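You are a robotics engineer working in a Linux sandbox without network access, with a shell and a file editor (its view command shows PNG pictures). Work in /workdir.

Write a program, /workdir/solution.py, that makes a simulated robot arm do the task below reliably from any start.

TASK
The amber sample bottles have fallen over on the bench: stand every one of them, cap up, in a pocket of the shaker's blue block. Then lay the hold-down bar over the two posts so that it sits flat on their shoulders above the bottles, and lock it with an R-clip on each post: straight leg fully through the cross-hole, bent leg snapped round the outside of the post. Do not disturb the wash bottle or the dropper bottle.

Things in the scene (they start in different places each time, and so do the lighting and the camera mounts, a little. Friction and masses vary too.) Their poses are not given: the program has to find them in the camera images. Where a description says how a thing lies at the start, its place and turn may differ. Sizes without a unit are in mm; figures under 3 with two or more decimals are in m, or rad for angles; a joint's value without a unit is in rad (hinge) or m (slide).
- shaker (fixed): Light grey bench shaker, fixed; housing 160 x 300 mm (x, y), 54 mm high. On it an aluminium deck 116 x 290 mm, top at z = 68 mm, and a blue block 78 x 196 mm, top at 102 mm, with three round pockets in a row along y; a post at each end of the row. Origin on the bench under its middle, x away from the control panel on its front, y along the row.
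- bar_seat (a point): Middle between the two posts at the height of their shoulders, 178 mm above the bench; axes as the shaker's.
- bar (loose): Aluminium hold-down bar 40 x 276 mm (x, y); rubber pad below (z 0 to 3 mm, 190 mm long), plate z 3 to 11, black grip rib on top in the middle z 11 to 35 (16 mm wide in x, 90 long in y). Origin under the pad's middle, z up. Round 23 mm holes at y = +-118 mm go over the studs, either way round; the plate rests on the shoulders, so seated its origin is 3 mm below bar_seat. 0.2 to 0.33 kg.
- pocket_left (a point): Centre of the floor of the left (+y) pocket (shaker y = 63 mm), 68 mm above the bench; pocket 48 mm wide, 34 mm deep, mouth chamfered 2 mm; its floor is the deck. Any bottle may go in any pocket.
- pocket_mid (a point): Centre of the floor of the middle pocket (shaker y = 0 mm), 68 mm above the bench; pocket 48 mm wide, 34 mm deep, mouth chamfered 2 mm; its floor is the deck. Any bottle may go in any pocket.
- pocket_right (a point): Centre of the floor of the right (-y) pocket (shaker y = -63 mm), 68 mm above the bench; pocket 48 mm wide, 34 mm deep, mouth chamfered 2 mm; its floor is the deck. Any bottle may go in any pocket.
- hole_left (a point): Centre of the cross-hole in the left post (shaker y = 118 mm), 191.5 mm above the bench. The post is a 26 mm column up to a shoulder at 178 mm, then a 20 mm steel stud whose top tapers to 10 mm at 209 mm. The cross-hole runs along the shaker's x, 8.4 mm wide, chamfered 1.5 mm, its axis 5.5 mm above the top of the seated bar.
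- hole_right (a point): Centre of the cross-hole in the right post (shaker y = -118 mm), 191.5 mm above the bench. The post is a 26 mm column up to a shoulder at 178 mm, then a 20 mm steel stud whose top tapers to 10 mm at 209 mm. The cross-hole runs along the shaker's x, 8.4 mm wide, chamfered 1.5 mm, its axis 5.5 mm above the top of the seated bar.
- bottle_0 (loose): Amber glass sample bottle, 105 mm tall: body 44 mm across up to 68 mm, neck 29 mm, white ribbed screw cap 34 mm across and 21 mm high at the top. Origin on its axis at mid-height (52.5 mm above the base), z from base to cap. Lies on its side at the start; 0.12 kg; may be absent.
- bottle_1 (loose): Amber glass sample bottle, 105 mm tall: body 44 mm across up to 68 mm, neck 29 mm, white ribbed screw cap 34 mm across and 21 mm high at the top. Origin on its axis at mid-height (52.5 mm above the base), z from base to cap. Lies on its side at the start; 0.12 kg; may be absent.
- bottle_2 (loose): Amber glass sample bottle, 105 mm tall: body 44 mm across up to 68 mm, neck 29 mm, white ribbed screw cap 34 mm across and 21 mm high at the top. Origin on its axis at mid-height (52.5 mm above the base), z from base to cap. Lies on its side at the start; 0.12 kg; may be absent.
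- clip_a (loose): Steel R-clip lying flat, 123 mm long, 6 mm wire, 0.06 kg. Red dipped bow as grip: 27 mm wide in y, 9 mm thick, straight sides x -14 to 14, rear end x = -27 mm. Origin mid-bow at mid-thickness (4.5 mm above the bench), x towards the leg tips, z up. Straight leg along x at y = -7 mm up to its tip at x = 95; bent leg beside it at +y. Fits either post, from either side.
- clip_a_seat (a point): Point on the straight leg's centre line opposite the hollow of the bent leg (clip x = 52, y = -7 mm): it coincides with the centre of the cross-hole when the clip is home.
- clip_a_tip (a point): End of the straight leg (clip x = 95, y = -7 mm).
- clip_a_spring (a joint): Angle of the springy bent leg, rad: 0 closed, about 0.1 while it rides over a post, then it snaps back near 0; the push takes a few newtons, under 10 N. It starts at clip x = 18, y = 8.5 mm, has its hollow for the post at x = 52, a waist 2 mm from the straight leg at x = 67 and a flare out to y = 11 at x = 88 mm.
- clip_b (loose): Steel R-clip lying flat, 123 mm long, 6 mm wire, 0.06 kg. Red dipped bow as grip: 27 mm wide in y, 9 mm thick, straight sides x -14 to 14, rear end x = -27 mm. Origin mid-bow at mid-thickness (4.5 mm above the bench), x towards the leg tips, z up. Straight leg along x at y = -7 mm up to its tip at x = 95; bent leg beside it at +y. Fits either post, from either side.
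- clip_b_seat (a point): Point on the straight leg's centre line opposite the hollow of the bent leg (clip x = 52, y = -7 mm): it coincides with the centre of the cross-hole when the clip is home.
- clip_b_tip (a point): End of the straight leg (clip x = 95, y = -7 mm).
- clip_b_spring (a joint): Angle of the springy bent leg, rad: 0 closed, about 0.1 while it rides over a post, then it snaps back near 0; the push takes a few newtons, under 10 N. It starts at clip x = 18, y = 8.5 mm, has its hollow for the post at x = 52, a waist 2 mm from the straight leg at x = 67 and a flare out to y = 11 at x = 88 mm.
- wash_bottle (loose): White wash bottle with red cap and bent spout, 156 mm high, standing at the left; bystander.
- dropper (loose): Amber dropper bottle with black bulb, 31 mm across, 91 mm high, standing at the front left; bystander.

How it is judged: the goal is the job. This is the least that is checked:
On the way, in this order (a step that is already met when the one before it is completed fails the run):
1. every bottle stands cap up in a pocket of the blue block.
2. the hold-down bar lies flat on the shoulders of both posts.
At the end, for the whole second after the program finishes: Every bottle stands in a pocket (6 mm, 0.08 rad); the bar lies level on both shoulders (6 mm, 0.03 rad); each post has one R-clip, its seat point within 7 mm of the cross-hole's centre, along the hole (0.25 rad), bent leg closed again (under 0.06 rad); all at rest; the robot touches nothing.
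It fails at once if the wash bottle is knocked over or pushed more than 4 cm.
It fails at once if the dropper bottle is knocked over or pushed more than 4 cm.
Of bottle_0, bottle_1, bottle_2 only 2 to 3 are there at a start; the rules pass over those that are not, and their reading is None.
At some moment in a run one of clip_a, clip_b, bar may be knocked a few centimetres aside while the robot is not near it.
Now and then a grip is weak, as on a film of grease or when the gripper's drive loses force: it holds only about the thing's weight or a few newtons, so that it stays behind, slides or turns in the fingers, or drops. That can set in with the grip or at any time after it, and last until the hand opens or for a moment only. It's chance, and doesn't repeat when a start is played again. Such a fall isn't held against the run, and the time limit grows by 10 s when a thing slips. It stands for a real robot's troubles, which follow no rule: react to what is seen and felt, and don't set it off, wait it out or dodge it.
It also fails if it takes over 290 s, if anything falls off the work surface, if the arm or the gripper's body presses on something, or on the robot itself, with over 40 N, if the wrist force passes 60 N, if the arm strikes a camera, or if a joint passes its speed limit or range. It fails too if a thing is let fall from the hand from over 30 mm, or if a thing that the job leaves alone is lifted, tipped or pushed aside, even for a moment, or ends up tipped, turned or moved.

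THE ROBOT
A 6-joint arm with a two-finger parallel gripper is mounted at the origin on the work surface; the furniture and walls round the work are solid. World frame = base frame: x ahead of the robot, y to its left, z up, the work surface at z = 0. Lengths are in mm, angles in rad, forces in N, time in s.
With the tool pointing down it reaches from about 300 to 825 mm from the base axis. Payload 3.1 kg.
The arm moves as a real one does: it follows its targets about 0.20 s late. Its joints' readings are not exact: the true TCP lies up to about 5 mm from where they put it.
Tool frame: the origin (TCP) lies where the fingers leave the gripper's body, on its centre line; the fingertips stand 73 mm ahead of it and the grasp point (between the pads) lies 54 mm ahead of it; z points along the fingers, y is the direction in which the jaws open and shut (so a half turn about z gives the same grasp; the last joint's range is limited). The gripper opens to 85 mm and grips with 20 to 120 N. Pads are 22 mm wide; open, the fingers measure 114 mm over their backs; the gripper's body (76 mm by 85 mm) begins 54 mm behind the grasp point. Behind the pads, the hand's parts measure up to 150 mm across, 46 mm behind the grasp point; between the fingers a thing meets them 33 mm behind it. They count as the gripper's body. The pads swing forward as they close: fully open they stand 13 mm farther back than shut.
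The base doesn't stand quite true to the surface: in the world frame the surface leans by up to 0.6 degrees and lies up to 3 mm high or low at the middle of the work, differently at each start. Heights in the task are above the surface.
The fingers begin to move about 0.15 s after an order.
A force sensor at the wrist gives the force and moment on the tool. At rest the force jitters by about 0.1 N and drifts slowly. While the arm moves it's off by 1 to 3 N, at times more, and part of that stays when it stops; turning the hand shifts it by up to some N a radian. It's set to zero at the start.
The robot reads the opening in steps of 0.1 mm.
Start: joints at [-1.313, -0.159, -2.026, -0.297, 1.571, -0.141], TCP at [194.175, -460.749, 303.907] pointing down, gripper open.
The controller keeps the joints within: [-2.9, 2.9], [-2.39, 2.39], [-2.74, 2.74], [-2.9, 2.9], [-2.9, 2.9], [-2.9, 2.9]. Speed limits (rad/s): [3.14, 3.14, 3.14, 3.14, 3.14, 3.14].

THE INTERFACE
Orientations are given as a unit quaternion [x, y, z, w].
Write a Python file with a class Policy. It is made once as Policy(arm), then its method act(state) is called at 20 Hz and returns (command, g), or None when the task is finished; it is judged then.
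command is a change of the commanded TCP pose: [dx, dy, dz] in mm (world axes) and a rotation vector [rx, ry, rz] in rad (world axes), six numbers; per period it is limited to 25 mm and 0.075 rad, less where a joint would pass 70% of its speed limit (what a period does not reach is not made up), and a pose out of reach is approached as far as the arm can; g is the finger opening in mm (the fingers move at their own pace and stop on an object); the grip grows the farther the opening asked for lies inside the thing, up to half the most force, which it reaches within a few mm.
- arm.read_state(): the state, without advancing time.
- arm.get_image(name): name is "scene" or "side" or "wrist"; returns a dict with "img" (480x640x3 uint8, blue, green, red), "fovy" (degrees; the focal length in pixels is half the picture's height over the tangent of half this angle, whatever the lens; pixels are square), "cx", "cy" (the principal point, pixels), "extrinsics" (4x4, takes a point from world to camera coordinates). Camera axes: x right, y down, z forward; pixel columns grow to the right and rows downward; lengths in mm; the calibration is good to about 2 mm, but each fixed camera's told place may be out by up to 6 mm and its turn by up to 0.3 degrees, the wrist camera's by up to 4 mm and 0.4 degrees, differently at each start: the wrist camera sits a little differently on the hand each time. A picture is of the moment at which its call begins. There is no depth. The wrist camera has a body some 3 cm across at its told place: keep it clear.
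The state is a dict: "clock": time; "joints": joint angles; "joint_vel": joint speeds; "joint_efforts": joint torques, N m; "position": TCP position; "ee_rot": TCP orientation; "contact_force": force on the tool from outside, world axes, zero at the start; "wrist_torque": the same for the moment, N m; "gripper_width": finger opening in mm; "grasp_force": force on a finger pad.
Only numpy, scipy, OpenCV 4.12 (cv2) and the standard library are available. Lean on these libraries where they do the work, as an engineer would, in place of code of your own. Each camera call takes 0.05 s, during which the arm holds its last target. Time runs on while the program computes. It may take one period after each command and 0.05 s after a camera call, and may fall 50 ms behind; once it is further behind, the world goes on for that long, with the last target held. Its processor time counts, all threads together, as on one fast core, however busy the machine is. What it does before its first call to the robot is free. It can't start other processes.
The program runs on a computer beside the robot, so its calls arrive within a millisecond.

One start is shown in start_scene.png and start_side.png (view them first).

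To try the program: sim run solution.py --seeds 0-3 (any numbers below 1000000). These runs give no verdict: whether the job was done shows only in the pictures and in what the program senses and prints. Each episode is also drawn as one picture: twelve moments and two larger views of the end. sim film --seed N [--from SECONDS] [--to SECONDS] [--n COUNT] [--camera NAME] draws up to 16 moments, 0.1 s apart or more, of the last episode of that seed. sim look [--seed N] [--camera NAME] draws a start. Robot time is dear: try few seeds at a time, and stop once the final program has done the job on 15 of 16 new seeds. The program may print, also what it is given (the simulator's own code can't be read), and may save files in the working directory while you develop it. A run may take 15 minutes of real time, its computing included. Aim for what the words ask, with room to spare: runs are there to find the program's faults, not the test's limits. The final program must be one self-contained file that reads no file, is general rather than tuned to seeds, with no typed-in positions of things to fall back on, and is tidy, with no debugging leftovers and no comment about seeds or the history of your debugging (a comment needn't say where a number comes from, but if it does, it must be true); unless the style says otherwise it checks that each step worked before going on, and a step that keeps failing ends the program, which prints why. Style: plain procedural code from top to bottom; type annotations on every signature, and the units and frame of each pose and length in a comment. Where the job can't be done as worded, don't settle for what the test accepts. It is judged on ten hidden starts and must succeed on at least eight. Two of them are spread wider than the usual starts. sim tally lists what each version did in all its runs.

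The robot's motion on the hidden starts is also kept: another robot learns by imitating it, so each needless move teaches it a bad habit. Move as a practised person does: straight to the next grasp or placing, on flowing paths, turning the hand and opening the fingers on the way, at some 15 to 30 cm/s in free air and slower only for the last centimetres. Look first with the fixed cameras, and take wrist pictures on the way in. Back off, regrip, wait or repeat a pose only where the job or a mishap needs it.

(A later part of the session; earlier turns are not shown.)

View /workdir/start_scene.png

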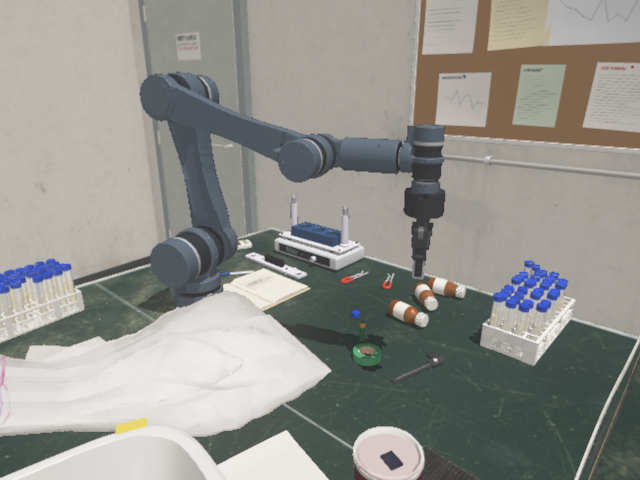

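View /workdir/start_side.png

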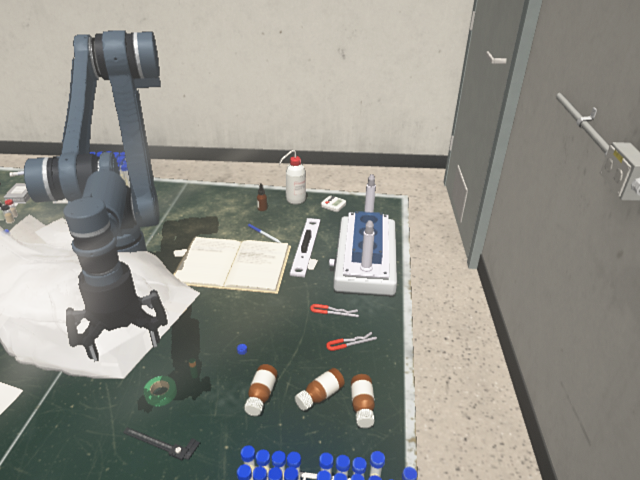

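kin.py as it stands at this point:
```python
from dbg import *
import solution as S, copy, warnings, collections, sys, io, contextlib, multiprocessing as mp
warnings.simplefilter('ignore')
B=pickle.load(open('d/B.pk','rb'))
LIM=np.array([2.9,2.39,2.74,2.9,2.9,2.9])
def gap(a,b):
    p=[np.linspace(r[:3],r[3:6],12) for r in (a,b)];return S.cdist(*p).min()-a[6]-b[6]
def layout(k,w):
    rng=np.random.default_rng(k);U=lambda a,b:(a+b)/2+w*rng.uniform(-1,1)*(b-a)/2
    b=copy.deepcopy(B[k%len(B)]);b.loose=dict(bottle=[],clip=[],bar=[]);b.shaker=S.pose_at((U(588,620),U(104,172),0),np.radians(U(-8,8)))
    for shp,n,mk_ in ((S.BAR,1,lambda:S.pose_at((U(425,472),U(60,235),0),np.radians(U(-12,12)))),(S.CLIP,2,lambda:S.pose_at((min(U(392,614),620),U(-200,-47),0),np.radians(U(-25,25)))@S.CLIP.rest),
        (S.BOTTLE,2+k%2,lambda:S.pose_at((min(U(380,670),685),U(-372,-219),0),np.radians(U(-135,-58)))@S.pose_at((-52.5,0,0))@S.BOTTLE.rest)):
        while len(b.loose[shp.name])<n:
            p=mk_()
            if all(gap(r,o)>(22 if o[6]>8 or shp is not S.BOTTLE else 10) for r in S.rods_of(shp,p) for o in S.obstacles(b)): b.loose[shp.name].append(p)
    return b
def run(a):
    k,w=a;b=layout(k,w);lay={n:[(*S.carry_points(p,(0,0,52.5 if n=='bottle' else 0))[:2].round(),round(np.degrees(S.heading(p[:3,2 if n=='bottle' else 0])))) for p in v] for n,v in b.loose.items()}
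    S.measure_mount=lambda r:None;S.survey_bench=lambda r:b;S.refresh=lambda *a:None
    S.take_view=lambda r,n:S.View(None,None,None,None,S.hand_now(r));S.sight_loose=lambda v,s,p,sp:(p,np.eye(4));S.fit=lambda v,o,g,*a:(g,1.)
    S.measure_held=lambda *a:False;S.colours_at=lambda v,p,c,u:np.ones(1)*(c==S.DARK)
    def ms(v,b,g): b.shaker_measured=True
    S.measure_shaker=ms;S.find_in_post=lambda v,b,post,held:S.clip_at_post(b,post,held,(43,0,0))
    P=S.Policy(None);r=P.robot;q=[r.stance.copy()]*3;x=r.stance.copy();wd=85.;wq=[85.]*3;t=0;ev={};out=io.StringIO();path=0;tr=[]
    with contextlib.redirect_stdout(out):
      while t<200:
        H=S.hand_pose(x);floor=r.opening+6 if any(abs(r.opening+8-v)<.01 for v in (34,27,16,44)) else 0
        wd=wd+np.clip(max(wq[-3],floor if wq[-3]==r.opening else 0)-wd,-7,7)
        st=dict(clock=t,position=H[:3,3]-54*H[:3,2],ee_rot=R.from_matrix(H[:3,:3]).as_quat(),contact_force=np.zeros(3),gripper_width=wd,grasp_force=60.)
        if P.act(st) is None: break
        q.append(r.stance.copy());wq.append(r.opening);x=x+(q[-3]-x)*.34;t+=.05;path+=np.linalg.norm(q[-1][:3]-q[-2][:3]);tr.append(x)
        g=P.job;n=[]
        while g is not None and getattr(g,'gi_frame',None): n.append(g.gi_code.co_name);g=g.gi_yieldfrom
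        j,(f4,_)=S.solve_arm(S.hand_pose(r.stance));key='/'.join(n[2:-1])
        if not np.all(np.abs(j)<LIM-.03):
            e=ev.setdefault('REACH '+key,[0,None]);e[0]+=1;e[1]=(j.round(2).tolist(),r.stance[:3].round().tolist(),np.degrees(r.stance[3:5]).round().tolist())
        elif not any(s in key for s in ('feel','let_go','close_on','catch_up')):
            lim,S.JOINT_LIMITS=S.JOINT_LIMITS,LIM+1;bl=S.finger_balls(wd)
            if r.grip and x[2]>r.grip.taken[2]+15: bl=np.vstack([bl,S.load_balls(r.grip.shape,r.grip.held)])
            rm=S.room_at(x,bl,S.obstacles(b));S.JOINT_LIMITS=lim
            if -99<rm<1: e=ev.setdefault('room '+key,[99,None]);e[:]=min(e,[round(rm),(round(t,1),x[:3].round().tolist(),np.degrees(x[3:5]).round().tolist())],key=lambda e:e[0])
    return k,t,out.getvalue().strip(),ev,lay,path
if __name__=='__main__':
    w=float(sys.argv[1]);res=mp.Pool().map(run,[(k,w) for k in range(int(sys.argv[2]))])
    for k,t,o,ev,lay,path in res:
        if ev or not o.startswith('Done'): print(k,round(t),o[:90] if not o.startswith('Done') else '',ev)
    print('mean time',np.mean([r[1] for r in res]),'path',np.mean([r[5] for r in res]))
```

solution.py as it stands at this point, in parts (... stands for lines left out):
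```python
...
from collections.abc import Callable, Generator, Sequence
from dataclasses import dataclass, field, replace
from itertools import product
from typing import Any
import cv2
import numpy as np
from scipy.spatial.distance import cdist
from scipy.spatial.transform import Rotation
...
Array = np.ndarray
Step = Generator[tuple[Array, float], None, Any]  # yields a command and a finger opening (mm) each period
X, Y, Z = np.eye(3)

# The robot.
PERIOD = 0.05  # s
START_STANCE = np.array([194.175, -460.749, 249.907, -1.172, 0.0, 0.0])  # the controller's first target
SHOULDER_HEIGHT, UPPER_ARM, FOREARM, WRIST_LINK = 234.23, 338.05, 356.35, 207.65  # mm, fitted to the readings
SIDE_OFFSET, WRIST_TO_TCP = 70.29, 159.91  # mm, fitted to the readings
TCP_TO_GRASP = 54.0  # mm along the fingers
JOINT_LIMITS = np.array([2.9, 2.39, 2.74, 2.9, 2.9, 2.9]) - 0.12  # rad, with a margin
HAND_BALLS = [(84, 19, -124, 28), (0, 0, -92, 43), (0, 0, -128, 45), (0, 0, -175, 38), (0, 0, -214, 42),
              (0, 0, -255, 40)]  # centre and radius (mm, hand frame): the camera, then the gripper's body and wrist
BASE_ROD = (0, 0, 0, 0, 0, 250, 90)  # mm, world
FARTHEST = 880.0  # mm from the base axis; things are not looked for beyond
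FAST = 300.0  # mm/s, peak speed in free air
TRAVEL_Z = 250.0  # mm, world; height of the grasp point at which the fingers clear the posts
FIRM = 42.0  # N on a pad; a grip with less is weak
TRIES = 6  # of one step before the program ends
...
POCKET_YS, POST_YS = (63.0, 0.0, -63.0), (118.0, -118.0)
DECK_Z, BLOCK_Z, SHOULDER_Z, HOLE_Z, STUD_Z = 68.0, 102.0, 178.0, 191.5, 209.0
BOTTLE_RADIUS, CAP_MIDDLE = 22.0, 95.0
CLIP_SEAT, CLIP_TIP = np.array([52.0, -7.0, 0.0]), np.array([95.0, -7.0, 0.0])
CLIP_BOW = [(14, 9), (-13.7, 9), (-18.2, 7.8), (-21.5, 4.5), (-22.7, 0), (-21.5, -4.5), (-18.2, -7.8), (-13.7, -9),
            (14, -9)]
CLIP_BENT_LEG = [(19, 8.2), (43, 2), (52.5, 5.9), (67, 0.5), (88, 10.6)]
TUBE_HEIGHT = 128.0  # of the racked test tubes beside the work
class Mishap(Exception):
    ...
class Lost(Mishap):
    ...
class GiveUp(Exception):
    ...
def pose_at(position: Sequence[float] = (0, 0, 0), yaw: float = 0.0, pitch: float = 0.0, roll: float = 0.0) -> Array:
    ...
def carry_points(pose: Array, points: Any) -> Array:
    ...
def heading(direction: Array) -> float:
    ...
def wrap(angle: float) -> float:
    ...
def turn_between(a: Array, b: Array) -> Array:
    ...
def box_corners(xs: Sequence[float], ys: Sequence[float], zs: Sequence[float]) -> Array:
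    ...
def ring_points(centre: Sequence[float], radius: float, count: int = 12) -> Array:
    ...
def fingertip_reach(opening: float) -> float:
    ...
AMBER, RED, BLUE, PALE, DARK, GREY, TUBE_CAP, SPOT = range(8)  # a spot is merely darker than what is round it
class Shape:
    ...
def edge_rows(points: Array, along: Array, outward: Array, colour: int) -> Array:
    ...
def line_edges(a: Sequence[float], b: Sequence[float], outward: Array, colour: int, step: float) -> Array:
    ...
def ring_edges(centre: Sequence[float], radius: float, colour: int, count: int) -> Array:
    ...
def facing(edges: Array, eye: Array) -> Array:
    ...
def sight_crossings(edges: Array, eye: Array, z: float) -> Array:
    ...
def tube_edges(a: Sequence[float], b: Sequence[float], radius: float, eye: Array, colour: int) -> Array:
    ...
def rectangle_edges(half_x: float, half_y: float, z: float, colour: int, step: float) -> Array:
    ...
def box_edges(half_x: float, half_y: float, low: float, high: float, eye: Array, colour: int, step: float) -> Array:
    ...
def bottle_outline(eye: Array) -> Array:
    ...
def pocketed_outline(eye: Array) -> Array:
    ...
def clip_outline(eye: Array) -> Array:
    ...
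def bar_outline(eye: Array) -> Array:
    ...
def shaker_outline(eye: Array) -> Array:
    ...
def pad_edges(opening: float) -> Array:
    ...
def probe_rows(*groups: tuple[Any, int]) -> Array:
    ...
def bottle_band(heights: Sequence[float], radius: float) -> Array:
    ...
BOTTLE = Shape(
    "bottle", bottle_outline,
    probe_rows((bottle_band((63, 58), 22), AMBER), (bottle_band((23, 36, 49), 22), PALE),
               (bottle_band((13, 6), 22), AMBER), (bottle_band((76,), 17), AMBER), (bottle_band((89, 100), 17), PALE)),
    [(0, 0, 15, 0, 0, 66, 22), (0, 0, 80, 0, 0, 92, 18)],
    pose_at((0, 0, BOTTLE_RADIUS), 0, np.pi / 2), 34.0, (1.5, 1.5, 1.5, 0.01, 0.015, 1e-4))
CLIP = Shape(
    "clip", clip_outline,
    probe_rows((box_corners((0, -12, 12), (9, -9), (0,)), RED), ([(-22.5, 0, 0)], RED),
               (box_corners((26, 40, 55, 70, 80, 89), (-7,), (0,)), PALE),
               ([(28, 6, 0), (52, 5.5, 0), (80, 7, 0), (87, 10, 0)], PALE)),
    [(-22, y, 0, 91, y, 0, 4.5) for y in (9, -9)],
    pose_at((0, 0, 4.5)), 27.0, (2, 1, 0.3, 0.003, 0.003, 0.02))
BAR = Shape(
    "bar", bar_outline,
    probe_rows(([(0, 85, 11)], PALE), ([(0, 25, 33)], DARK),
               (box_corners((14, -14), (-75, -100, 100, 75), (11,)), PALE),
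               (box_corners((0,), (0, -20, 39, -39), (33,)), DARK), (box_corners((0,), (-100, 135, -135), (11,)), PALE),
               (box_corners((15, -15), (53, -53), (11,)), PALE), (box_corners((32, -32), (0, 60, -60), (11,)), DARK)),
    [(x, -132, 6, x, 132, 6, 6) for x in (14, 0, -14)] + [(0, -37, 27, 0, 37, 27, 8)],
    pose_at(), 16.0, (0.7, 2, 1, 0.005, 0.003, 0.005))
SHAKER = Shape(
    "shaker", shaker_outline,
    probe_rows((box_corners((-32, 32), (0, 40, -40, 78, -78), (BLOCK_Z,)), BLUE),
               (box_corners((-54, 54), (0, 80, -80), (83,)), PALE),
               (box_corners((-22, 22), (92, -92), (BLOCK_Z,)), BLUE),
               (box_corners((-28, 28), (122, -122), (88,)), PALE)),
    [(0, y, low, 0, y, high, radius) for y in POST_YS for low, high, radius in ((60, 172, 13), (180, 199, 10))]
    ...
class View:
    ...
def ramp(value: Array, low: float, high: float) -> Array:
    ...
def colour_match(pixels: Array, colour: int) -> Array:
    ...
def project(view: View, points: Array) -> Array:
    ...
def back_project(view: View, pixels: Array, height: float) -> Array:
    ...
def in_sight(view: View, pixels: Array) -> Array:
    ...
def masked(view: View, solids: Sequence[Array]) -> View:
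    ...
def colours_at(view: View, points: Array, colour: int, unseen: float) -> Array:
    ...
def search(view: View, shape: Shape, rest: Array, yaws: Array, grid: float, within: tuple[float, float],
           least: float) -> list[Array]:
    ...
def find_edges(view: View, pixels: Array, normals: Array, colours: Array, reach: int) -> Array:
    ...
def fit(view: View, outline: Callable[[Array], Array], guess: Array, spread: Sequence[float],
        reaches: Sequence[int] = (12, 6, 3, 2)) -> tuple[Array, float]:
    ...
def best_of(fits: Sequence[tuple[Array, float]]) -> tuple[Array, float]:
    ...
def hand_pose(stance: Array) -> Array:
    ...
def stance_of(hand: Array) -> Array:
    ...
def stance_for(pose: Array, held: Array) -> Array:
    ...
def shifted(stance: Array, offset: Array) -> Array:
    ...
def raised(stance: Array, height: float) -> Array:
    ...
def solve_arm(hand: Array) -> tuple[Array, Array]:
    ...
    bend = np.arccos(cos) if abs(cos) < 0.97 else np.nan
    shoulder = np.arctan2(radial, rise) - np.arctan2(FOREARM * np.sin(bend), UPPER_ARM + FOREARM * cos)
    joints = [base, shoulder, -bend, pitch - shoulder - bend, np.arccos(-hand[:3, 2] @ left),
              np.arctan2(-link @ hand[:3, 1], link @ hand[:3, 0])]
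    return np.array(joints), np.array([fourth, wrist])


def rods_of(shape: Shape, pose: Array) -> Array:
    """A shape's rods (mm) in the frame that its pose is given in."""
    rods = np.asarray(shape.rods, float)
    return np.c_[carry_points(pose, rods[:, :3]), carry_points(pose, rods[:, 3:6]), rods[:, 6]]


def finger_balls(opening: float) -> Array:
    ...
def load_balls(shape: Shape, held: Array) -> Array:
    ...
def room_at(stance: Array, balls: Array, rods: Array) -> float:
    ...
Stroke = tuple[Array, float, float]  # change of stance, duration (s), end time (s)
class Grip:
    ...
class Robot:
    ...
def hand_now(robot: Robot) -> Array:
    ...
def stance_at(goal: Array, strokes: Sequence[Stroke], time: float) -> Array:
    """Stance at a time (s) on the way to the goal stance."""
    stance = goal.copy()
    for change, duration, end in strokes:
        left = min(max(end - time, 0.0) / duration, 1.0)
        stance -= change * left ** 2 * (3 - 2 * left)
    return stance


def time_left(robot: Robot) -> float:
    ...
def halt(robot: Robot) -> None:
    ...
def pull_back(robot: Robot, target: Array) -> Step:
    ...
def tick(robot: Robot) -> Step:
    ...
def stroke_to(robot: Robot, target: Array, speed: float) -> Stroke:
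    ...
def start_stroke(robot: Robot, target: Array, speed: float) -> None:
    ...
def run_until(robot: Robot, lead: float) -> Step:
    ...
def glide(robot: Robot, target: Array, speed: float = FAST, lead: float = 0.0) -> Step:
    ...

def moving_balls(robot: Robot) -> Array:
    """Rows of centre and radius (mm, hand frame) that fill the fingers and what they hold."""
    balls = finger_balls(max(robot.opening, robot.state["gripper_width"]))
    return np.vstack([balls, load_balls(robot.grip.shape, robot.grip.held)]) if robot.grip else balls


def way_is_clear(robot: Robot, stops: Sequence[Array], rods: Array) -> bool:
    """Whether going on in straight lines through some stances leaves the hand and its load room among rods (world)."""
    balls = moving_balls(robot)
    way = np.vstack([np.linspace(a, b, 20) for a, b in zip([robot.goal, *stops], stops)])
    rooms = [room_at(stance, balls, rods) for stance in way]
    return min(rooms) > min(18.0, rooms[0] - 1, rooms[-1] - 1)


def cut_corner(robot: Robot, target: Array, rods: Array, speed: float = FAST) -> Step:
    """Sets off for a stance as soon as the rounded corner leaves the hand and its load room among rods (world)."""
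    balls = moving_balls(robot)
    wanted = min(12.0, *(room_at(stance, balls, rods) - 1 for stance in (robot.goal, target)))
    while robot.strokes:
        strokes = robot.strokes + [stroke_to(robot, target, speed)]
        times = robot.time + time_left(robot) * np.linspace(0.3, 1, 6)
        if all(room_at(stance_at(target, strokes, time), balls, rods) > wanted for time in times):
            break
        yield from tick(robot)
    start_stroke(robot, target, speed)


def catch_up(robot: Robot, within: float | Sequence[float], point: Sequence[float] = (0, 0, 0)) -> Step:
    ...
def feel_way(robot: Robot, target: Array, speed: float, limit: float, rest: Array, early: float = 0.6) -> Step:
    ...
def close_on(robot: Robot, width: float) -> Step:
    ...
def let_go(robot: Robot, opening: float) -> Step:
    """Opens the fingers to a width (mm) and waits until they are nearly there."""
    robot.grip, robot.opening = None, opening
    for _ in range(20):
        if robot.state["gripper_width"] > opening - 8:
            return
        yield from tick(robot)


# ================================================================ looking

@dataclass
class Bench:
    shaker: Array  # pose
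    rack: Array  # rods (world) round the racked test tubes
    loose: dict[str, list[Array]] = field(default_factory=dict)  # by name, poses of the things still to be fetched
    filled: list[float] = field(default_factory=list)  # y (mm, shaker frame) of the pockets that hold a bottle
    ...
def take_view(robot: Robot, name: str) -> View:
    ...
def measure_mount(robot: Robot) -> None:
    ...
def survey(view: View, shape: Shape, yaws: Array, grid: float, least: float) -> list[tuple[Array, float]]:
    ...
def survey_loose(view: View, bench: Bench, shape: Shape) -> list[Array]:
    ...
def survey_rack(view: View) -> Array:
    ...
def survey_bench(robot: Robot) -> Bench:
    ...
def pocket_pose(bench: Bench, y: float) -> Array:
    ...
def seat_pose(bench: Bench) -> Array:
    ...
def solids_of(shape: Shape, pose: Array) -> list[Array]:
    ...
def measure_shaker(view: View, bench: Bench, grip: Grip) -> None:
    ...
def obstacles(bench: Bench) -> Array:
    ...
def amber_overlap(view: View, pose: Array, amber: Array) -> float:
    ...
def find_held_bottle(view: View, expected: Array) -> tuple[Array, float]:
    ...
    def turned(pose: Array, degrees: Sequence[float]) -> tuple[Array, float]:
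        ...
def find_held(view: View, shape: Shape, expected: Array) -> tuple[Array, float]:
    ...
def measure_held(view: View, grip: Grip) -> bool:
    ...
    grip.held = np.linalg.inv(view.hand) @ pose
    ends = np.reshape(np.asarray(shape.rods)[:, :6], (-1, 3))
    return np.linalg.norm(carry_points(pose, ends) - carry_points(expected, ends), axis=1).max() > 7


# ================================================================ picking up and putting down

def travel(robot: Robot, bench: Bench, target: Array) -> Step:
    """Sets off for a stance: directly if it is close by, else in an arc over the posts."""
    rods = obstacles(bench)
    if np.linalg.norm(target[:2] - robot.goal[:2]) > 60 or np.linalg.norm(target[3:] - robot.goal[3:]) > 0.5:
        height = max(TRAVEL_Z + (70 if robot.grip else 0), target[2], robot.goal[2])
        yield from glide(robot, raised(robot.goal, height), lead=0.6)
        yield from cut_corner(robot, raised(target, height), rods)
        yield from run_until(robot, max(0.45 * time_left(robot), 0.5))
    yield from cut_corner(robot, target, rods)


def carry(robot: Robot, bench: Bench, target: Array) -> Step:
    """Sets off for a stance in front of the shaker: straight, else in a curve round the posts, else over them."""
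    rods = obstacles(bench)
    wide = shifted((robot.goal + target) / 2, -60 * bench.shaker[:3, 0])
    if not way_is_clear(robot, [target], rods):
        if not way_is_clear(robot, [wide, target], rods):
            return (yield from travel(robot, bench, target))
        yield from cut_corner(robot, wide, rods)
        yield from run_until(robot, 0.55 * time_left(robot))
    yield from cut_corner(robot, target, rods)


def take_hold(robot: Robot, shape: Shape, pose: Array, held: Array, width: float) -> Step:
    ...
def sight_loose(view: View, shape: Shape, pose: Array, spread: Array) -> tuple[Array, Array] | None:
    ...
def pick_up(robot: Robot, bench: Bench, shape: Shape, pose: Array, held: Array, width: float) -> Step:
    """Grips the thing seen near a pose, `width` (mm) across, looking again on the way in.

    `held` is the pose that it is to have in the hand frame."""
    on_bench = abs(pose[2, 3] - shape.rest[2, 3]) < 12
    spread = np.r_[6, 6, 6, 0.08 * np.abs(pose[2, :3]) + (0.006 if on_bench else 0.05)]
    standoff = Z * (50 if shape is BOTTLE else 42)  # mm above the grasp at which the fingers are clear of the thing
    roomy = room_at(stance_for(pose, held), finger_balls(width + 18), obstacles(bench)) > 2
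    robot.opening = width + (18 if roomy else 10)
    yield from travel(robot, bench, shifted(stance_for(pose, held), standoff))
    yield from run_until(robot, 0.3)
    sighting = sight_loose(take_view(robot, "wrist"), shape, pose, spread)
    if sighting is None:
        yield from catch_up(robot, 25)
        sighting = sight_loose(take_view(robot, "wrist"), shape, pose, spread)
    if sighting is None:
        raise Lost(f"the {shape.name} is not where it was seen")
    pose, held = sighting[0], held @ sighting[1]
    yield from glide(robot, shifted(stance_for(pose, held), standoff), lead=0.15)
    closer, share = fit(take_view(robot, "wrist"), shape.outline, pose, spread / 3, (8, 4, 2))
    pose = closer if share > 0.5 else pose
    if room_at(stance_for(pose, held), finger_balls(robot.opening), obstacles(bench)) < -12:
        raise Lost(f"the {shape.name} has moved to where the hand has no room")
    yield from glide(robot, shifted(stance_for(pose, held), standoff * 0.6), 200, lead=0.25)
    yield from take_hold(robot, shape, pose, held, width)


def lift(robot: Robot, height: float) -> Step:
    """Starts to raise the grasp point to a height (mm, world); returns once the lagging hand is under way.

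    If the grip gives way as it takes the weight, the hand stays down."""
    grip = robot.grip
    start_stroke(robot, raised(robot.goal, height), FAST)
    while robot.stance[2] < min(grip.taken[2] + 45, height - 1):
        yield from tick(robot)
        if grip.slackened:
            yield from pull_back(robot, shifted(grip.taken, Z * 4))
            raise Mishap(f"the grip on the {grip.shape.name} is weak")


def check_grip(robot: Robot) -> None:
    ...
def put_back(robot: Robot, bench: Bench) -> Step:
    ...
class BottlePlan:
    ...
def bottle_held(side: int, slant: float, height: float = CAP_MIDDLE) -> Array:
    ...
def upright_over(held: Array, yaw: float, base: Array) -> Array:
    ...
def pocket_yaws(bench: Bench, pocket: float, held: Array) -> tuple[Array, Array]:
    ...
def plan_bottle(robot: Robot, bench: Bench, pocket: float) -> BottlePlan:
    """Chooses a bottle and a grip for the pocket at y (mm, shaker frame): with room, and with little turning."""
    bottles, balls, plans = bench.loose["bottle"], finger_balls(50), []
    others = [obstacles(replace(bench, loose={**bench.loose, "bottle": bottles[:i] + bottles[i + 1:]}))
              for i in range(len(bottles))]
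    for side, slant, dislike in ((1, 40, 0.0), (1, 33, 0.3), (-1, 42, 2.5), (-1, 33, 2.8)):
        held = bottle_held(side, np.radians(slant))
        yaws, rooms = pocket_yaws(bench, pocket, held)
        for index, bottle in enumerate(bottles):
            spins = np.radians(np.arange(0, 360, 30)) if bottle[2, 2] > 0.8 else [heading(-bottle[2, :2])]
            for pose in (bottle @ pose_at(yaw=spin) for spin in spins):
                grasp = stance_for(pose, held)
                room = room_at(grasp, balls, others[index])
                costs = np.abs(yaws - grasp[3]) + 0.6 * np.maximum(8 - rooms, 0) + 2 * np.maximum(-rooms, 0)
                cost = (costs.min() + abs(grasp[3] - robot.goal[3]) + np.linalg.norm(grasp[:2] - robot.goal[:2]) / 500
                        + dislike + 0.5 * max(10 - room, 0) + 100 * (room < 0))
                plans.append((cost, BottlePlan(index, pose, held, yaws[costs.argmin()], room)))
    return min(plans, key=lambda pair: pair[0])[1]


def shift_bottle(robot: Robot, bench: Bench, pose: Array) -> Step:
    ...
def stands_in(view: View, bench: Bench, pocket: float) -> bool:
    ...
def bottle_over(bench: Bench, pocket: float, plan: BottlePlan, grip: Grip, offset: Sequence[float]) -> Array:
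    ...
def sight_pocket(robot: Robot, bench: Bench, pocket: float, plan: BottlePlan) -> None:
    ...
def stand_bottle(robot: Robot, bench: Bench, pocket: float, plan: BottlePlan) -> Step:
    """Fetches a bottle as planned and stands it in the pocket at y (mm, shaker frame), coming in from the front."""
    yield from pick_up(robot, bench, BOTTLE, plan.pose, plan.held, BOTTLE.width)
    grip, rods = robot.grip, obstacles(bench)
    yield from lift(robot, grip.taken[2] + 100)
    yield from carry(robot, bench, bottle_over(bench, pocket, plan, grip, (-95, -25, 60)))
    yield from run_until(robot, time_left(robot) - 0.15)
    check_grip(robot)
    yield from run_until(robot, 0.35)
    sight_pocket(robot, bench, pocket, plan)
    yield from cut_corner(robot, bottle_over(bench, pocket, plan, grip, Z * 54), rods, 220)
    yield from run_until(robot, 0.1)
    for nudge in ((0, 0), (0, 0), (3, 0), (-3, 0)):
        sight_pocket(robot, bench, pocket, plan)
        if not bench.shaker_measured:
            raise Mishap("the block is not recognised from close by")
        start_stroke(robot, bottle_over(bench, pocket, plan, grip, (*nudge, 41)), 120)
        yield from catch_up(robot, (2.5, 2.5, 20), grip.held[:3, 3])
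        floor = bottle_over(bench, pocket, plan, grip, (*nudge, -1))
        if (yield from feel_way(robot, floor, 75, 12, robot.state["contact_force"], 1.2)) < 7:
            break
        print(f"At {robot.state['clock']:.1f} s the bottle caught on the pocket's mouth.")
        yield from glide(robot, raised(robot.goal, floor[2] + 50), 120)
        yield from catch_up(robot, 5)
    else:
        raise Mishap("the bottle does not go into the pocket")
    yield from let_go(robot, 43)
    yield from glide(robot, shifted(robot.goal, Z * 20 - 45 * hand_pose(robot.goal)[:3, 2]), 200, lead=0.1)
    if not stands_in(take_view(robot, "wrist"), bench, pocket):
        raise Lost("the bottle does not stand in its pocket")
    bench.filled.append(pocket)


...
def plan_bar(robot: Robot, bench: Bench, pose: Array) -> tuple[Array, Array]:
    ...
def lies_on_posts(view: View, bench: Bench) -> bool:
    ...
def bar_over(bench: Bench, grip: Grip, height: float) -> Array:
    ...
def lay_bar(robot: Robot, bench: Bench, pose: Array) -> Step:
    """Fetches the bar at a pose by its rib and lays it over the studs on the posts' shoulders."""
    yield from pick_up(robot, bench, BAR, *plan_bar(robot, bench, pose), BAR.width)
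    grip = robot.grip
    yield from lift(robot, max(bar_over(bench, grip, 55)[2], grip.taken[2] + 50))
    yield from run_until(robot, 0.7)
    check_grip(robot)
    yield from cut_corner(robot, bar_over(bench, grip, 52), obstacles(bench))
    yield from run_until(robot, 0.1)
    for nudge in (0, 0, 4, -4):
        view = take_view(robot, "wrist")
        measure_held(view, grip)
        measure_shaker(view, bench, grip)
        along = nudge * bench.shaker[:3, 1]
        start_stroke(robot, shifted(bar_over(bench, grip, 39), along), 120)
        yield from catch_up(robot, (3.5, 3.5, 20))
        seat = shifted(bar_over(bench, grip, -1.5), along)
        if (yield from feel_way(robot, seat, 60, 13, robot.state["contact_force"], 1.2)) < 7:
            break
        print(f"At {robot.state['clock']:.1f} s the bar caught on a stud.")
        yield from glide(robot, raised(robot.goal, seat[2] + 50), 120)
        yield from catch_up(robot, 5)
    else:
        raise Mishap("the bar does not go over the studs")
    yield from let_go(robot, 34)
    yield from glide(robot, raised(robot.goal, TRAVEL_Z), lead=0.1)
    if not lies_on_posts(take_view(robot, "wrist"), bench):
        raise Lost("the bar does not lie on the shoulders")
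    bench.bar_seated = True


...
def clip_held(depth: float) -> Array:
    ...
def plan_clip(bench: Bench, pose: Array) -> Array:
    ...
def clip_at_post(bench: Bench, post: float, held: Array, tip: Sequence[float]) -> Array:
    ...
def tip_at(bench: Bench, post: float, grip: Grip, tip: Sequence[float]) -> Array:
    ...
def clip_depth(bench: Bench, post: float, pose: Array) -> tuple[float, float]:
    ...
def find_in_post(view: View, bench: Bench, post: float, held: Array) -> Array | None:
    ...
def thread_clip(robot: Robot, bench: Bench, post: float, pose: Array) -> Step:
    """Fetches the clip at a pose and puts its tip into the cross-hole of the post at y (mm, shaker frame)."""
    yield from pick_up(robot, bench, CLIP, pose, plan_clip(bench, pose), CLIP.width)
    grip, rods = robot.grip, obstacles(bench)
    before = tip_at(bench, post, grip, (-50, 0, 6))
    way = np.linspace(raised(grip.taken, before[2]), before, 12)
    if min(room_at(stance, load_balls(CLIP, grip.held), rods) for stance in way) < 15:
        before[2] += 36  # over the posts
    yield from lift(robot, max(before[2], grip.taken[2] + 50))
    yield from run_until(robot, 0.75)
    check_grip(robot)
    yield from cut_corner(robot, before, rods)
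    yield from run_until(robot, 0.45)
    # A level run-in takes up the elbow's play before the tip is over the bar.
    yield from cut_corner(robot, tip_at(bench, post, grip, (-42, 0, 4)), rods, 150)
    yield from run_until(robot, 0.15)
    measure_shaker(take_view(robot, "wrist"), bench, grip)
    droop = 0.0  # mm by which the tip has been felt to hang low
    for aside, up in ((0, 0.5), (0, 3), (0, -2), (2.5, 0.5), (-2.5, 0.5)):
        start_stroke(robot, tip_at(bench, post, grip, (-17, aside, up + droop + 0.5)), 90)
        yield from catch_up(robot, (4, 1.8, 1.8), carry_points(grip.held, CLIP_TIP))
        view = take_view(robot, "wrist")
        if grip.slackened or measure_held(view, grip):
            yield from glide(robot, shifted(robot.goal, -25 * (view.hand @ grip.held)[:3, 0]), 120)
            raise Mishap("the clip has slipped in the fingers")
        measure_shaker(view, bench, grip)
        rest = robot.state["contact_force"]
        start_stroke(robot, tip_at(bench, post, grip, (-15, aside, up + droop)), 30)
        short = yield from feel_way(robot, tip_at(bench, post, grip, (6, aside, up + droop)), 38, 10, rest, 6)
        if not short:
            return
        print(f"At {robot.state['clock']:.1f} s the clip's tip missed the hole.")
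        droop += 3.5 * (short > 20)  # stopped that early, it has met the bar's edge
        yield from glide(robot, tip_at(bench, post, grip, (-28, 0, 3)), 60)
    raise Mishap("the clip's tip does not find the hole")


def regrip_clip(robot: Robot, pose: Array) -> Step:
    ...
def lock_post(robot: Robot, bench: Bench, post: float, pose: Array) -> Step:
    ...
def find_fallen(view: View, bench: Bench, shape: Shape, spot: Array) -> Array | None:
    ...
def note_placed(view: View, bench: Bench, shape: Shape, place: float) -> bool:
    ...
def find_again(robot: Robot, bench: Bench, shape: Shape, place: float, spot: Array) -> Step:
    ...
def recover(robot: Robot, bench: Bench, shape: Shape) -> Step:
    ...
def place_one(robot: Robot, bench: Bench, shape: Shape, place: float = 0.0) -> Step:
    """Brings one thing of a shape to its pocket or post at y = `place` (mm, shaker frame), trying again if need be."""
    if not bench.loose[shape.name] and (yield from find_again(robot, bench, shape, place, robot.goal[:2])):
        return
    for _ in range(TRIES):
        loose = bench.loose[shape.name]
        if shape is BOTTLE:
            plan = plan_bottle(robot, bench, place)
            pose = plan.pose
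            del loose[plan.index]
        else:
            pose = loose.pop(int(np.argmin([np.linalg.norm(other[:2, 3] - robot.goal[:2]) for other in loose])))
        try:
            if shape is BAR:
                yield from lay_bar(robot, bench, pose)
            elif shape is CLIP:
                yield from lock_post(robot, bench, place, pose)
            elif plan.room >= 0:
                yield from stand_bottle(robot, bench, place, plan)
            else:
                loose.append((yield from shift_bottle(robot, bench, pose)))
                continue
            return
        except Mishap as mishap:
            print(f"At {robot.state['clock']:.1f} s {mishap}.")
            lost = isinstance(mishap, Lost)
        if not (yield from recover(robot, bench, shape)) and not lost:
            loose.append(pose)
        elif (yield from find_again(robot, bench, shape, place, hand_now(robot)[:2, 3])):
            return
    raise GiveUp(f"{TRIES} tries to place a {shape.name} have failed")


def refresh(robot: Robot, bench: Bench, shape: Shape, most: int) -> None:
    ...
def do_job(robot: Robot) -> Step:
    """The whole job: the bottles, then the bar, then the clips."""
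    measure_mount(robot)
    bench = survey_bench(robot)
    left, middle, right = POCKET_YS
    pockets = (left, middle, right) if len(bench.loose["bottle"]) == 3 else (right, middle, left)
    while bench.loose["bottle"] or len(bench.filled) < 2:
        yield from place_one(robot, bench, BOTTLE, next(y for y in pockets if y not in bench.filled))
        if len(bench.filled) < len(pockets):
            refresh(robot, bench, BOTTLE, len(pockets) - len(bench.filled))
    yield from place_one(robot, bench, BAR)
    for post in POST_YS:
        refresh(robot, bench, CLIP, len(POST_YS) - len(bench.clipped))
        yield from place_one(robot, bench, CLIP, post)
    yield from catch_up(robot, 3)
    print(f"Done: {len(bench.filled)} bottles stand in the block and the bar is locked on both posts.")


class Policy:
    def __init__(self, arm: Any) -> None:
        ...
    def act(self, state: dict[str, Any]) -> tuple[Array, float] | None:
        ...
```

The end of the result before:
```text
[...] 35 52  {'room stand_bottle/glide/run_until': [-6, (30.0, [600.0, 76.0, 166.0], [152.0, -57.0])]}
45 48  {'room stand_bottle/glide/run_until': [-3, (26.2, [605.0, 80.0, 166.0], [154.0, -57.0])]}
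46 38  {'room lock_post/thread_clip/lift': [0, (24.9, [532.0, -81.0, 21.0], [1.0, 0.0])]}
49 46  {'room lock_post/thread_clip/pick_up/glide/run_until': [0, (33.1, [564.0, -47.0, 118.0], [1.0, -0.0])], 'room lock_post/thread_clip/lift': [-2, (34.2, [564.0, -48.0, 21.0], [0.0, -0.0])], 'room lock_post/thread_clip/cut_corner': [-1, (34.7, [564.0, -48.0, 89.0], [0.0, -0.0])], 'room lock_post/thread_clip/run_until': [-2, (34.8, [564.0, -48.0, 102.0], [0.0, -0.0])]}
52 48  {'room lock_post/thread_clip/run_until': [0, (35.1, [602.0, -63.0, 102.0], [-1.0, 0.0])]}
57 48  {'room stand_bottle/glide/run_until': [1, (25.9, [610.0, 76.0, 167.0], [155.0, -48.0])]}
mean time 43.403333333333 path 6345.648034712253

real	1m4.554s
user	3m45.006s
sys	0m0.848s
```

```bash
cd /workdir && python3 - <<'E'
s=open('solution.py').read()
def rep(a,b):
    global s
    assert s.count(a)==1,(s.count(a),a)
    s=s.replace(a,b)
rep('''TCP_TO_GRASP = 54.0''','''STRETCH = 687.0  # mm; the most that is asked of upper arm and forearm together
TCP_TO_GRASP = 54.0''')
rep('''def rods_of(''','''def in_reach(stance: Array) -> Array:
    """The stance, drawn towards the base if the arm would otherwise be stretched too far."""
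    for _ in range(6):
        fourth = solve_arm(hand_pose(stance))[1][0] - Z * SHOULDER_HEIGHT
        excess = np.sqrt(fourth @ fourth - SIDE_OFFSET ** 2) - STRETCH
        if excess < 0.1:
            break
        stance = shifted(stance, -excess * fourth * (1, 1, 0) / np.hypot(*fourth[:2]))
    return stance


def rods_of(''')
rep('''        stance -= change * left ** 2 * (3 - 2 * left)
    return stance''','''        stance -= change * left ** 2 * (3 - 2 * left)
    return in_reach(stance)''')
a=s.index('def way_is_clear');b=s.index('def cut_corner')
s=s[:a]+'''def rooms_along(stops: Sequence[Array], balls: Array, rods: Array) -> Array:
    """Room (mm) between balls (hand frame) and rods (world) all along the straight way through some stances."""
    way = np.vstack([np.linspace(a, b, 16) for a, b in zip(stops, stops[1:])])
    return np.array([room_at(in_reach(stance), balls, rods) for stance in way])


def way_is_clear(robot: Robot, stops: Sequence[Array], rods: Array) -> bool:
    """Whether going on in straight lines through some stances leaves the hand and its load room among rods (world)."""
    rooms = rooms_along([robot.goal, *stops], moving_balls(robot), rods)
    return rooms.min() > min(18.0, rooms[0] - 1, rooms[-1] - 1)


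'''+s[b:]
rep("room_at(stance, balls, rods) - 1 for stance in (robot.goal, target)))","room_at(in_reach(stance), balls, rods) - 1 for stance in (robot.goal, target)))")
a=s.index('def travel(');b=s.index('def carry(')
s=s[:a]+'''def overhead(robot: Robot, bench: Bench, stance: Array, height: float) -> Array:
    """A stance at a height (mm, world) with a clear way down to another: right above it, or away from the shaker."""
    away = np.r_[stance[:2] - bench.shaker[:2, 3], 0]
    balls, rods, choices = moving_balls(robot), obstacles(bench), []
    for distance in (0, 40, 80, 120):
        top = shifted(raised(stance, height), distance * away / max(np.linalg.norm(away), 1.0))
        rooms = rooms_along([stance, top], balls, rods)
        if rooms.min() > min(10.0, rooms[0] - 1):
            return top
        choices.append((top, rooms.min() - distance / 40))
    return best_of(choices)[0]


def travel(robot: Robot, bench: Bench, target: Array) -> Step:
    """Sets off for a stance: directly if it is close by, else in an arc over the posts."""
    rods, change = obstacles(bench), target - robot.goal
    if np.linalg.norm(change[:2]) > 60 or np.linalg.norm(change[3:]) > 0.5 or not way_is_clear(robot, [target], rods):
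        height = max(TRAVEL_Z + (70 if robot.grip else 0), target[2], robot.goal[2])
        yield from glide(robot, overhead(robot, bench, robot.goal, height), lead=0.6)
        yield from cut_corner(robot, overhead(robot, bench, target, height), rods)
        yield from run_until(robot, max(0.45 * time_left(robot), 0.5))
    yield from cut_corner(robot, target, rods)


'''+s[b:]
rep('def lift(robot: Robot, height: float)','def lift(robot: Robot, bench: Bench, height: float)')
rep('''    start_stroke(robot, raised(robot.goal, height), FAST)
    while''','''    start_stroke(robot, overhead(robot, bench, robot.goal, height), FAST)
    while''')
assert s.count('lift(robot, ')==3
s=s.replace('lift(robot, ','lift(robot, bench, ')
rep('''    way = np.linspace(raised(grip.taken, before[2]), before, 12)
    if min(room_at(stance, load_balls(CLIP, grip.held), rods) for stance in way) < 15:
''','''    if rooms_along([raised(grip.taken, before[2]), before], moving_balls(robot), rods).min() < 15:
''')
# the thing being fetched
rep('''    filled: list[float] =''','''    fetching: Array | None = None  # pose at which the thing now being fetched was last seen lying
    filled: list[float] =''')
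rep('''    pose = closer if share > 0.5 else pose
''','''    bench.fetching = pose = closer if share > 0.5 else pose
''')
rep('''        raise Lost(f"the {shape.name} has moved to where the hand has no room")''','''        raise Mishap(f"the {shape.name} lies where the hand has no room")''')
rep('''            pose = plan.pose
            del loose[plan.index]
        else:
            pose = loose.pop(int(np.argmin([np.linalg.norm(other[:2, 3] - robot.goal[:2]) for other in loose])))
''','''            pose = plan.pose
            del loose[plan.index]
        else:
            pose = loose.pop(int(np.argmin([np.linalg.norm(other[:2, 3] - robot.goal[:2]) for other in loose])))
        bench.fetching = pose
''')
rep("            loose.append(pose)\n","            loose.append(bench.fetching)\n")
rep('''                room = room_at(grasp, balls, others[index])
''','''                farther = shifted(grasp, np.r_[0.02 * grasp[:2], 40])  # reach is needed for the way in, too
                room = min(room_at(grasp, balls, others[index]), room_at(farther, balls, others[index]))
''')
open('solution.py','w').write(s)
E
export OMP_NUM_THREADS=1; sed -i "s/    return k,t,out/    ev.update({'shift':1} if SH else {})\n    return k,t,out/; s/^    P=S.Policy(None)/    SH=[];S._sb=getattr(S,'_sb',S.shift_bottle);S.shift_bottle=lambda *a:(SH.append(1),S._sb(*a))[1]\n    P=S.Policy(None)/" kin.py; python3 kin.py 1.0 60 | cut -c1-420; cp solution.py keep.py; sed -i 's/pockets = (left, middle, right) if/pockets = (left, right, middle) if/' solution.py; python3 kin.py 1.0 60 | cut -c1-420; cp keep.py solution.py
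```

```text
3 47  {'room stand_bottle/glide/run_until': [1, (25.7, [590.0, 60.0, 167.0], [155.0, -48.0])]}
9 55  {'shift': 1}
10 42  {'room lock_post/thread_clip/lift': [-3, (29.8, [545.0, -71.0, 21.0], [-4.0, 0.0])], 'shift': 1}
24 46  {'shift': 1}
25 48  {'room stand_bottle/glide/run_until': [0, (25.6, [582.0, 45.0, 166.0], [150.0, -57.0])]}
28 47  {'shift': 1}
30 45  {'shift': 1}
35 58  {'shift': 1}
45 48  {'room stand_bottle/glide/run_until': [-3, (26.2, [605.0, 80.0, 166.0], [154.0, -57.0])]}
46 38  {'room lock_post/thread_clip/lift': [0, (25.0, [532.0, -81.0, 21.0], [1.0, 0.0])]}
49 46  {'room lock_post/thread_clip/lift': [-2, (34.2, [564.0, -48.0, 21.0], [0.0, -0.0])], 'room lock_post/thread_clip/cut_corner': [-1, (34.7, [564.0, -48.0, 89.0], [0.0, -0.0])], 'room lock_post/thread_clip/run_until': [-2, (34.8, [564.0, -48.0, 102.0], [0.0, -0.0])]}
50 42  {'shift': 1}
52 48  {'shift': 1}
57 48  {'room stand_bottle/glide/run_until': [1, (25.9, [610.0, 76.0, 167.0], [155.0, -48.0])]}
mean time 43.839166666666316 path 6385.418800804512
3 47  {'room stand_bottle/glide/run_until': [0, (25.5, [584.0, 123.0, 166.0], [160.0, -57.0])]}
9 54  {'shift': 1}
10 42  {'room lock_post/thread_clip/lift': [-3, (29.8, [545.0, -71.0, 21.0], [-4.0, 0.0])], 'shift': 1}
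24 46  {'shift': 1}
28 47  {'shift': 1}
30 45  {'shift': 1}
35 58  {'shift': 1}
45 48  {'room stand_bottle/glide/run_until': [0, (26.1, [600.0, 142.0, 166.0], [159.0, -57.0])]}
46 38  {'room lock_post/thread_clip/lift': [0, (25.0, [532.0, -81.0, 21.0], [1.0, 0.0])]}
49 46  {'room lock_post/thread_clip/lift': [-2, (33.9, [564.0, -48.0, 21.0], [0.0, -0.0])], 'room lock_post/thread_clip/cut_corner': [-1, (34.5, [564.0, -48.0, 89.0], [0.0, -0.0])], 'room lock_post/thread_clip/run_until': [-2, (34.5, [564.0, -48.0, 102.0], [0.0, -0.0])]}
50 42  {'shift': 1}
52 48  {'shift': 1}
mean time 43.630833333332994 path 6361.300209641288
```

```bash
cd /workdir && python3 - <<'E'
s=open('solution.py').read()
def rep(a,b):
    global s
    assert s.count(a)==1,(s.count(a),a)
    s=s.replace(a,b)
rep('''        if rooms.min() > min(10.0, rooms[0] - 1):
            return top
        choices.append((top, rooms.min() - distance / 40))
    return best_of(choices)[0]''','''        choices.append((np.maximum(10 - rooms, 0).sum() + distance / 10, top))
        if rooms[2:].min() > 10:
            break
    return min(choices, key=lambda choice: choice[0])[1]''')
rep('pockets = (left, middle, right) if','pockets = (left, right, middle) if')
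open('solution.py','w').write(s)
E
cat > t18.py <<'E'
from kin import *
for k in (9,10,24,28,30,35,50,52):
    b=layout(k,1.)
    for i,p in enumerate(b.loose['bottle']):
        rods=S.obstacles(S.replace(b,loose={**b.loose,'bottle':[]}));p=p@S.pose_at(yaw=S.heading(-p[2,:2]));o=[]
        for side,sl in ((1,40),(1,33),(1,27),(-1,42),(-1,33),(-1,27)):
            g=S.stance_for(p,S.bottle_held(side,np.radians(sl)));f=S.shifted(g,np.r_[.02*g[:2],40]);o.append((round(S.room_at(g,S.finger_balls(50),rods)),round(S.room_at(f,S.finger_balls(50),rods))))
        if max(min(x) for x in o[:2]+o[3:5])<3: print(k,g[:2].round(),round(np.degrees(S.heading(p[:3,2]))),o,S.solve_arm(S.hand_pose(g))[0].round(2))
b=layout(0,1.);b.filled=[63,-63]
for side,sl in ((1,40),(1,33),(1,27),(-1,42),(-1,33),(-1,27)):
    y,r=S.pocket_yaws(b,0,S.bottle_held(side,np.radians(sl)));print(side,sl,np.degrees(y).round(),r.round())
E
python3 t18.py
```

```text
9 [ 415. -394.] -65 [(-18, -26), (-12, -19), (-5, -7), (-100, -100), (-100, -100), (-100, -100)] [-0.92  0.57 -1.62 -0.16  1.67 -2.94]
10 [ 650. -365.] -60 [(-100, -100), (40, -100), (44, 45), (-100, -100), (-100, -100), (-100, -100)] [-0.66  1.06 -0.77  0.18  1.75 -2.78]
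24 [ 667. -411.] -73 [(-100, -100), (-100, -100), (-10, 0), (-100, -100), (-100, -100), (47, 51)] [-0.71  1.19 -0.55  0.24  1.82 -2.62]
28 [ 639. -401.] -61 [(-100, -100), (18, -100), (22, 25), (-100, -100), (-100, -100), (-100, -100)] [-0.7   1.11 -0.68  0.23  1.73 -2.82]
30 [ 576. -397.] -61 [(-16, -15), (-11, -14), (-5, -5), (-100, -100), (-100, -100), (-100, -100)] [-0.75  0.91 -1.04  0.07  1.71 -2.86]
35 [ 650. -372.] -61 [(-100, -100), (49, -100), (50, 60), (-100, -100), (-100, -100), (-100, -100)] [-0.66  1.08 -0.74  0.19  1.75 -2.79]
50 [ 684. -325.] -66 [(-100, -100), (49, -100), (58, 98), (-100, -100), (53, -100), (58, 98)] [-0.6   1.07 -0.77  0.14  1.81 -2.64]
52 [ 437. -399.] -59 [(-12, -20), (-9, -14), (-5, -3), (-100, -100), (-100, -100), (-100, -100)] [-0.88  0.63 -1.52 -0.11  1.64 -3.01]
1 40 [-37. -27. -17.  -7.   3.  13.  23.] [ 1.  6.  9. 10.  9.  6.  1.]
1 33 [-37. -27. -17.  -7.   3.  13.  23.] [-3.  4.  8. 10.  8.  4. -3.]
1 27 [-37. -27. -17.  -7.   3.  13.  23.] [-5.  3.  0. -5. -7. -6. -5.]
-1 42 [ 133.  138.  143.  148.  153.  158.  163. -152. -137.] [ 1.  1.  2.  4.  6.  7.  9.  1. -1.]
-1 33 [ 133.  138.  143.  148.  153.  158.  163. -152. -137.] [  -5.   -5.   -3.    0.    4.    7. -100. -100.   -5.]
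-1 27 [ 133.  138.  143.  148.  153.  158.  163. -152. -137.] [ -10.   -8.   -5.   -2.    3. -100. -100. -100.   -8.]
```

```bash
cd /workdir && sed -i 's/((1, 40, 0.0), (1, 33, 0.3), (-1, 42, 2.5)/((1, 40, 0.0), (1, 33, 0.3), (1, 29, 1.2), (-1, 42, 2.5)/' solution.py; export OMP_NUM_THREADS=1; python3 kin.py 1.0 60 | cut -c1-420; python3 kin.py 1.5 100 | cut -c1-520
```

```text
3 47  {'room stand_bottle/glide/run_until': [0, (25.5, [584.0, 123.0, 166.0], [160.0, -57.0])]}
9 54  {'shift': 1}
10 38  {'room lock_post/thread_clip/lift': [-3, (25.3, [545.0, -71.0, 21.0], [-4.0, 0.0])]}
24 46  {'shift': 1}
30 45  {'shift': 1}
35 49  {'room stand_bottle/glide/run_until': [-3, (26.1, [592.0, 138.0, 166.0], [157.0, -57.0])]}
45 48  {'room stand_bottle/glide/run_until': [0, (26.1, [600.0, 142.0, 166.0], [159.0, -57.0])]}
46 38  {'room lock_post/thread_clip/lift': [0, (25.0, [532.0, -81.0, 21.0], [1.0, 0.0])]}
49 46  {'room lock_post/thread_clip/lift': [-2, (33.9, [564.0, -48.0, 21.0], [0.0, -0.0])]}
52 48  {'shift': 1}
mean time 43.20916666666634 path 6324.83823942859
1 58  {'shift': 1}
3 55  {'shift': 1}
7 52  {'REACH stand_bottle/pick_up/travel/run_until': [3, ([-0.63, -0.42, -2.71, -1.18, 2.24, -0.9], [435.0, -66.0, 250.0], [25.0, 45.0])], 'room stand_bottle/pick_up/travel/run_until': [-3, (10.5, [453.0, -26.0, 250.0], [24.0, 46.0])], 'room stand_bottle/pick_up/travel/cut_corner': [-6, (10.6, [441.0, -54.0, 250.0], [24.0, 46.0])], 'room stand_bottle/pick_up/run_until': [-5, (10.7, [429.0, -81.0, 250.0], [25.0, 45.0])], 'room lock_post/thread_clip/lift': [-7, (38.8, [544.0, -11.0, 21.0], [-21.0, 0.0])]}
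9 46 At 41.1 s the clip lies where the hand has no room.
At 42.0 s the clip lies where the hand {'REACH lock_post/thread_clip/pick_up/glide/run_until': [18, ([-0.35, -0.33, -2.75, -0.84, 1.57, -0.98], [338.0, -48.0, 74.0], [36.0, 0.0])], 'REACH recover/let_go': [18, ([-0.35, -0.33, -2.75, -0.84, 1.57, -0.98], [338.0, -48.0, 74.0], [36.0, 0.0])], 'REACH recover/glide/run_until': [24, ([-0.35, -0.44, -2.72, -0.7, 1.57, -0.98], [338.0, -48.0, 95.0], [36.0, 0.0])], 'room recover/glide/run_until': [-13, (41.5, [339.0, -47.0, 81.0], [36.0, 0.0])], 'room lock_post/thread_clip/p
10 36 At 30.6 s the clip lies where the hand has no room.
At 31.6 s the clip lies where the hand {'shift': 1}
12 47  {'shift': 1}
14 38  {'room lock_post/thread_clip/lift': [-5, (25.5, [590.0, -74.0, 21.0], [-2.0, -0.0])]}
15 56  {'shift': 1}
17 46 At 40.8 s the clip lies where the hand has no room.
At 41.7 s the clip lies where the hand {}
20 46  {'shift': 1}
22 44  {'shift': 1}
23 55  {'shift': 1}
24 54  {'shift': 1}
25 56  {'shift': 1}
27 47 At 41.9 s the clip lies where the hand has no room.
At 42.8 s the clip lies where the hand {}
28 48  {'room lock_post/thread_clip/lift': [0, (34.9, [620.0, -20.0, 21.0], [2.0, 0.0])], 'shift': 1}
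32 46  {'shift': 1}
34 48  {'shift': 1}
35 62  {'shift': 1}
36 44  {'shift': 1}
37 30 At 24.4 s the bottle lies where the hand has no room.
At 25.3 s the bottle lies where the  {'shift': 1}
39 60  {'shift': 1}
40 46  {'shift': 1}
41 56  {'shift': 1}
45 56  {'REACH stand_bottle/pick_up/travel/run_until': [7, ([-0.71, -0.55, -2.72, -0.99, 2.28, -1.0], [417.0, -85.0, 250.0], [25.0, 45.0])], 'room stand_bottle/pick_up/travel/cut_corner': [-13, (10.1, [435.0, -50.0, 250.0], [24.0, 46.0])], 'room stand_bottle/pick_up/run_until': [-8, (10.3, [410.0, -98.0, 250.0], [25.0, 45.0])], 'shift': 1}
46 45  {'shift': 1}
47 54  {'shift': 1}
49 52 At 47.0 s the clip lies where the hand has no room.
At 47.9 s the clip lies where the hand {'shift': 1}
50 36 At 30.3 s the clip lies where the hand has no room.
At 31.3 s the clip lies where the hand {'shift': 1}
51 40 At 35.0 s the clip lies where the hand has no room.
At 36.0 s the clip lies where the hand {'room recover/glide/run_until': [-9, (37.1, [605.0, -70.0, 78.0], [-6.0, -0.0])], 'room lock_post/thread_clip/pick_up/run_until': [-7, (37.6, [605.0, -70.0, 118.0], [-6.0, -0.0])], 'room lock_post/thread_clip/pick_up/glide/run_until': [-7, (36.0, [605.0, -72.0, 100.0], [-6.0, -0.0])]}
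52 55  {'shift': 1}
54 39 At 33.5 s the clip lies where the hand has no room.
At 34.4 s the clip lies where the hand {}
56 44  {'shift': 1}
57 48  {'room stand_bottle/glide/run_until': [-3, (25.7, [606.0, 137.0, 166.0], [158.0, -57.0])]}
60 52  {'shift': 1}
61 56  {'shift': 1}
64 45 At 40.1 s the clip lies where the hand has no room.
At 41.0 s the clip lies where the hand {'shift': 1}
65 57  {'shift': 1}
67 54  {'shift': 1}
70 47  {'shift': 1}
71 54  {'shift': 1}
72 44  {'shift': 1}
74 45 At 39.9 s the clip lies where the hand has no room.
At 40.9 s the clip lies where the hand {'REACH lock_post/thread_clip/pick_up/glide/run_until': [17, ([-0.4, -0.32, -2.74, -0.85, 1.57, -1.01], [338.0, -66.0, 74.0], [35.0, 0.0])], 'REACH recover/let_go': [18, ([-0.4, -0.32, -2.74, -0.85, 1.57, -1.01], [338.0, -66.0, 74.0], [35.0, 0.0])], 'REACH recover/glide/run_until': [23, ([-0.4, -0.43, -2.71, -0.71, 1.57, -1.01], [338.0, -66.0, 95.0], [35.0, 0.0])], 'room recover/glide/run_until': [-11, (40.3, [340.0, -64.0, 79.0], [35.0, 0.0])], 'room lock_post/thread_clip/pic
76 48  {'shift': 1}
77 55  {'shift': 1}
79 52  {'shift': 1}
80 28 At 22.9 s the clip lies where the hand has no room.
At 23.8 s the clip lies where the hand {}
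81 50 At 45.2 s the clip lies where the hand has no room.
At 46.1 s the clip lies where the hand {'REACH lock_post/thread_clip/pick_up/glide/run_until': [12, ([-0.28, -0.3, -2.73, -0.86, 1.57, 0.09], [347.0, -28.0, 74.0], [-21.0, 0.0])], 'REACH recover/let_go': [18, ([-0.28, -0.3, -2.73, -0.86, 1.57, 0.09], [347.0, -28.0, 74.0], [-21.0, 0.0])], 'REACH recover/glide/run_until': [18, ([-0.28, -0.37, -2.71, -0.77, 1.57, 0.09], [347.0, -28.0, 87.0], [-21.0, 0.0])], 'room recover/glide/run_until': [-8, (45.5, [348.0, -27.0, 79.0], [-21.0, 0.0])], 'shift': 1}
83 56  {'shift': 1}
85 61  {'shift': 1}
88 39 At 33.6 s the clip lies where the hand has no room.
At 34.5 s the clip lies where the hand {}
89 60  {'shift': 1}
95 56  {'shift': 1}
96 45  {'shift': 1}
97 56  {'shift': 1}
99 54  {'shift': 1}
mean time 46.4529999999995 path 6855.414487962398
```

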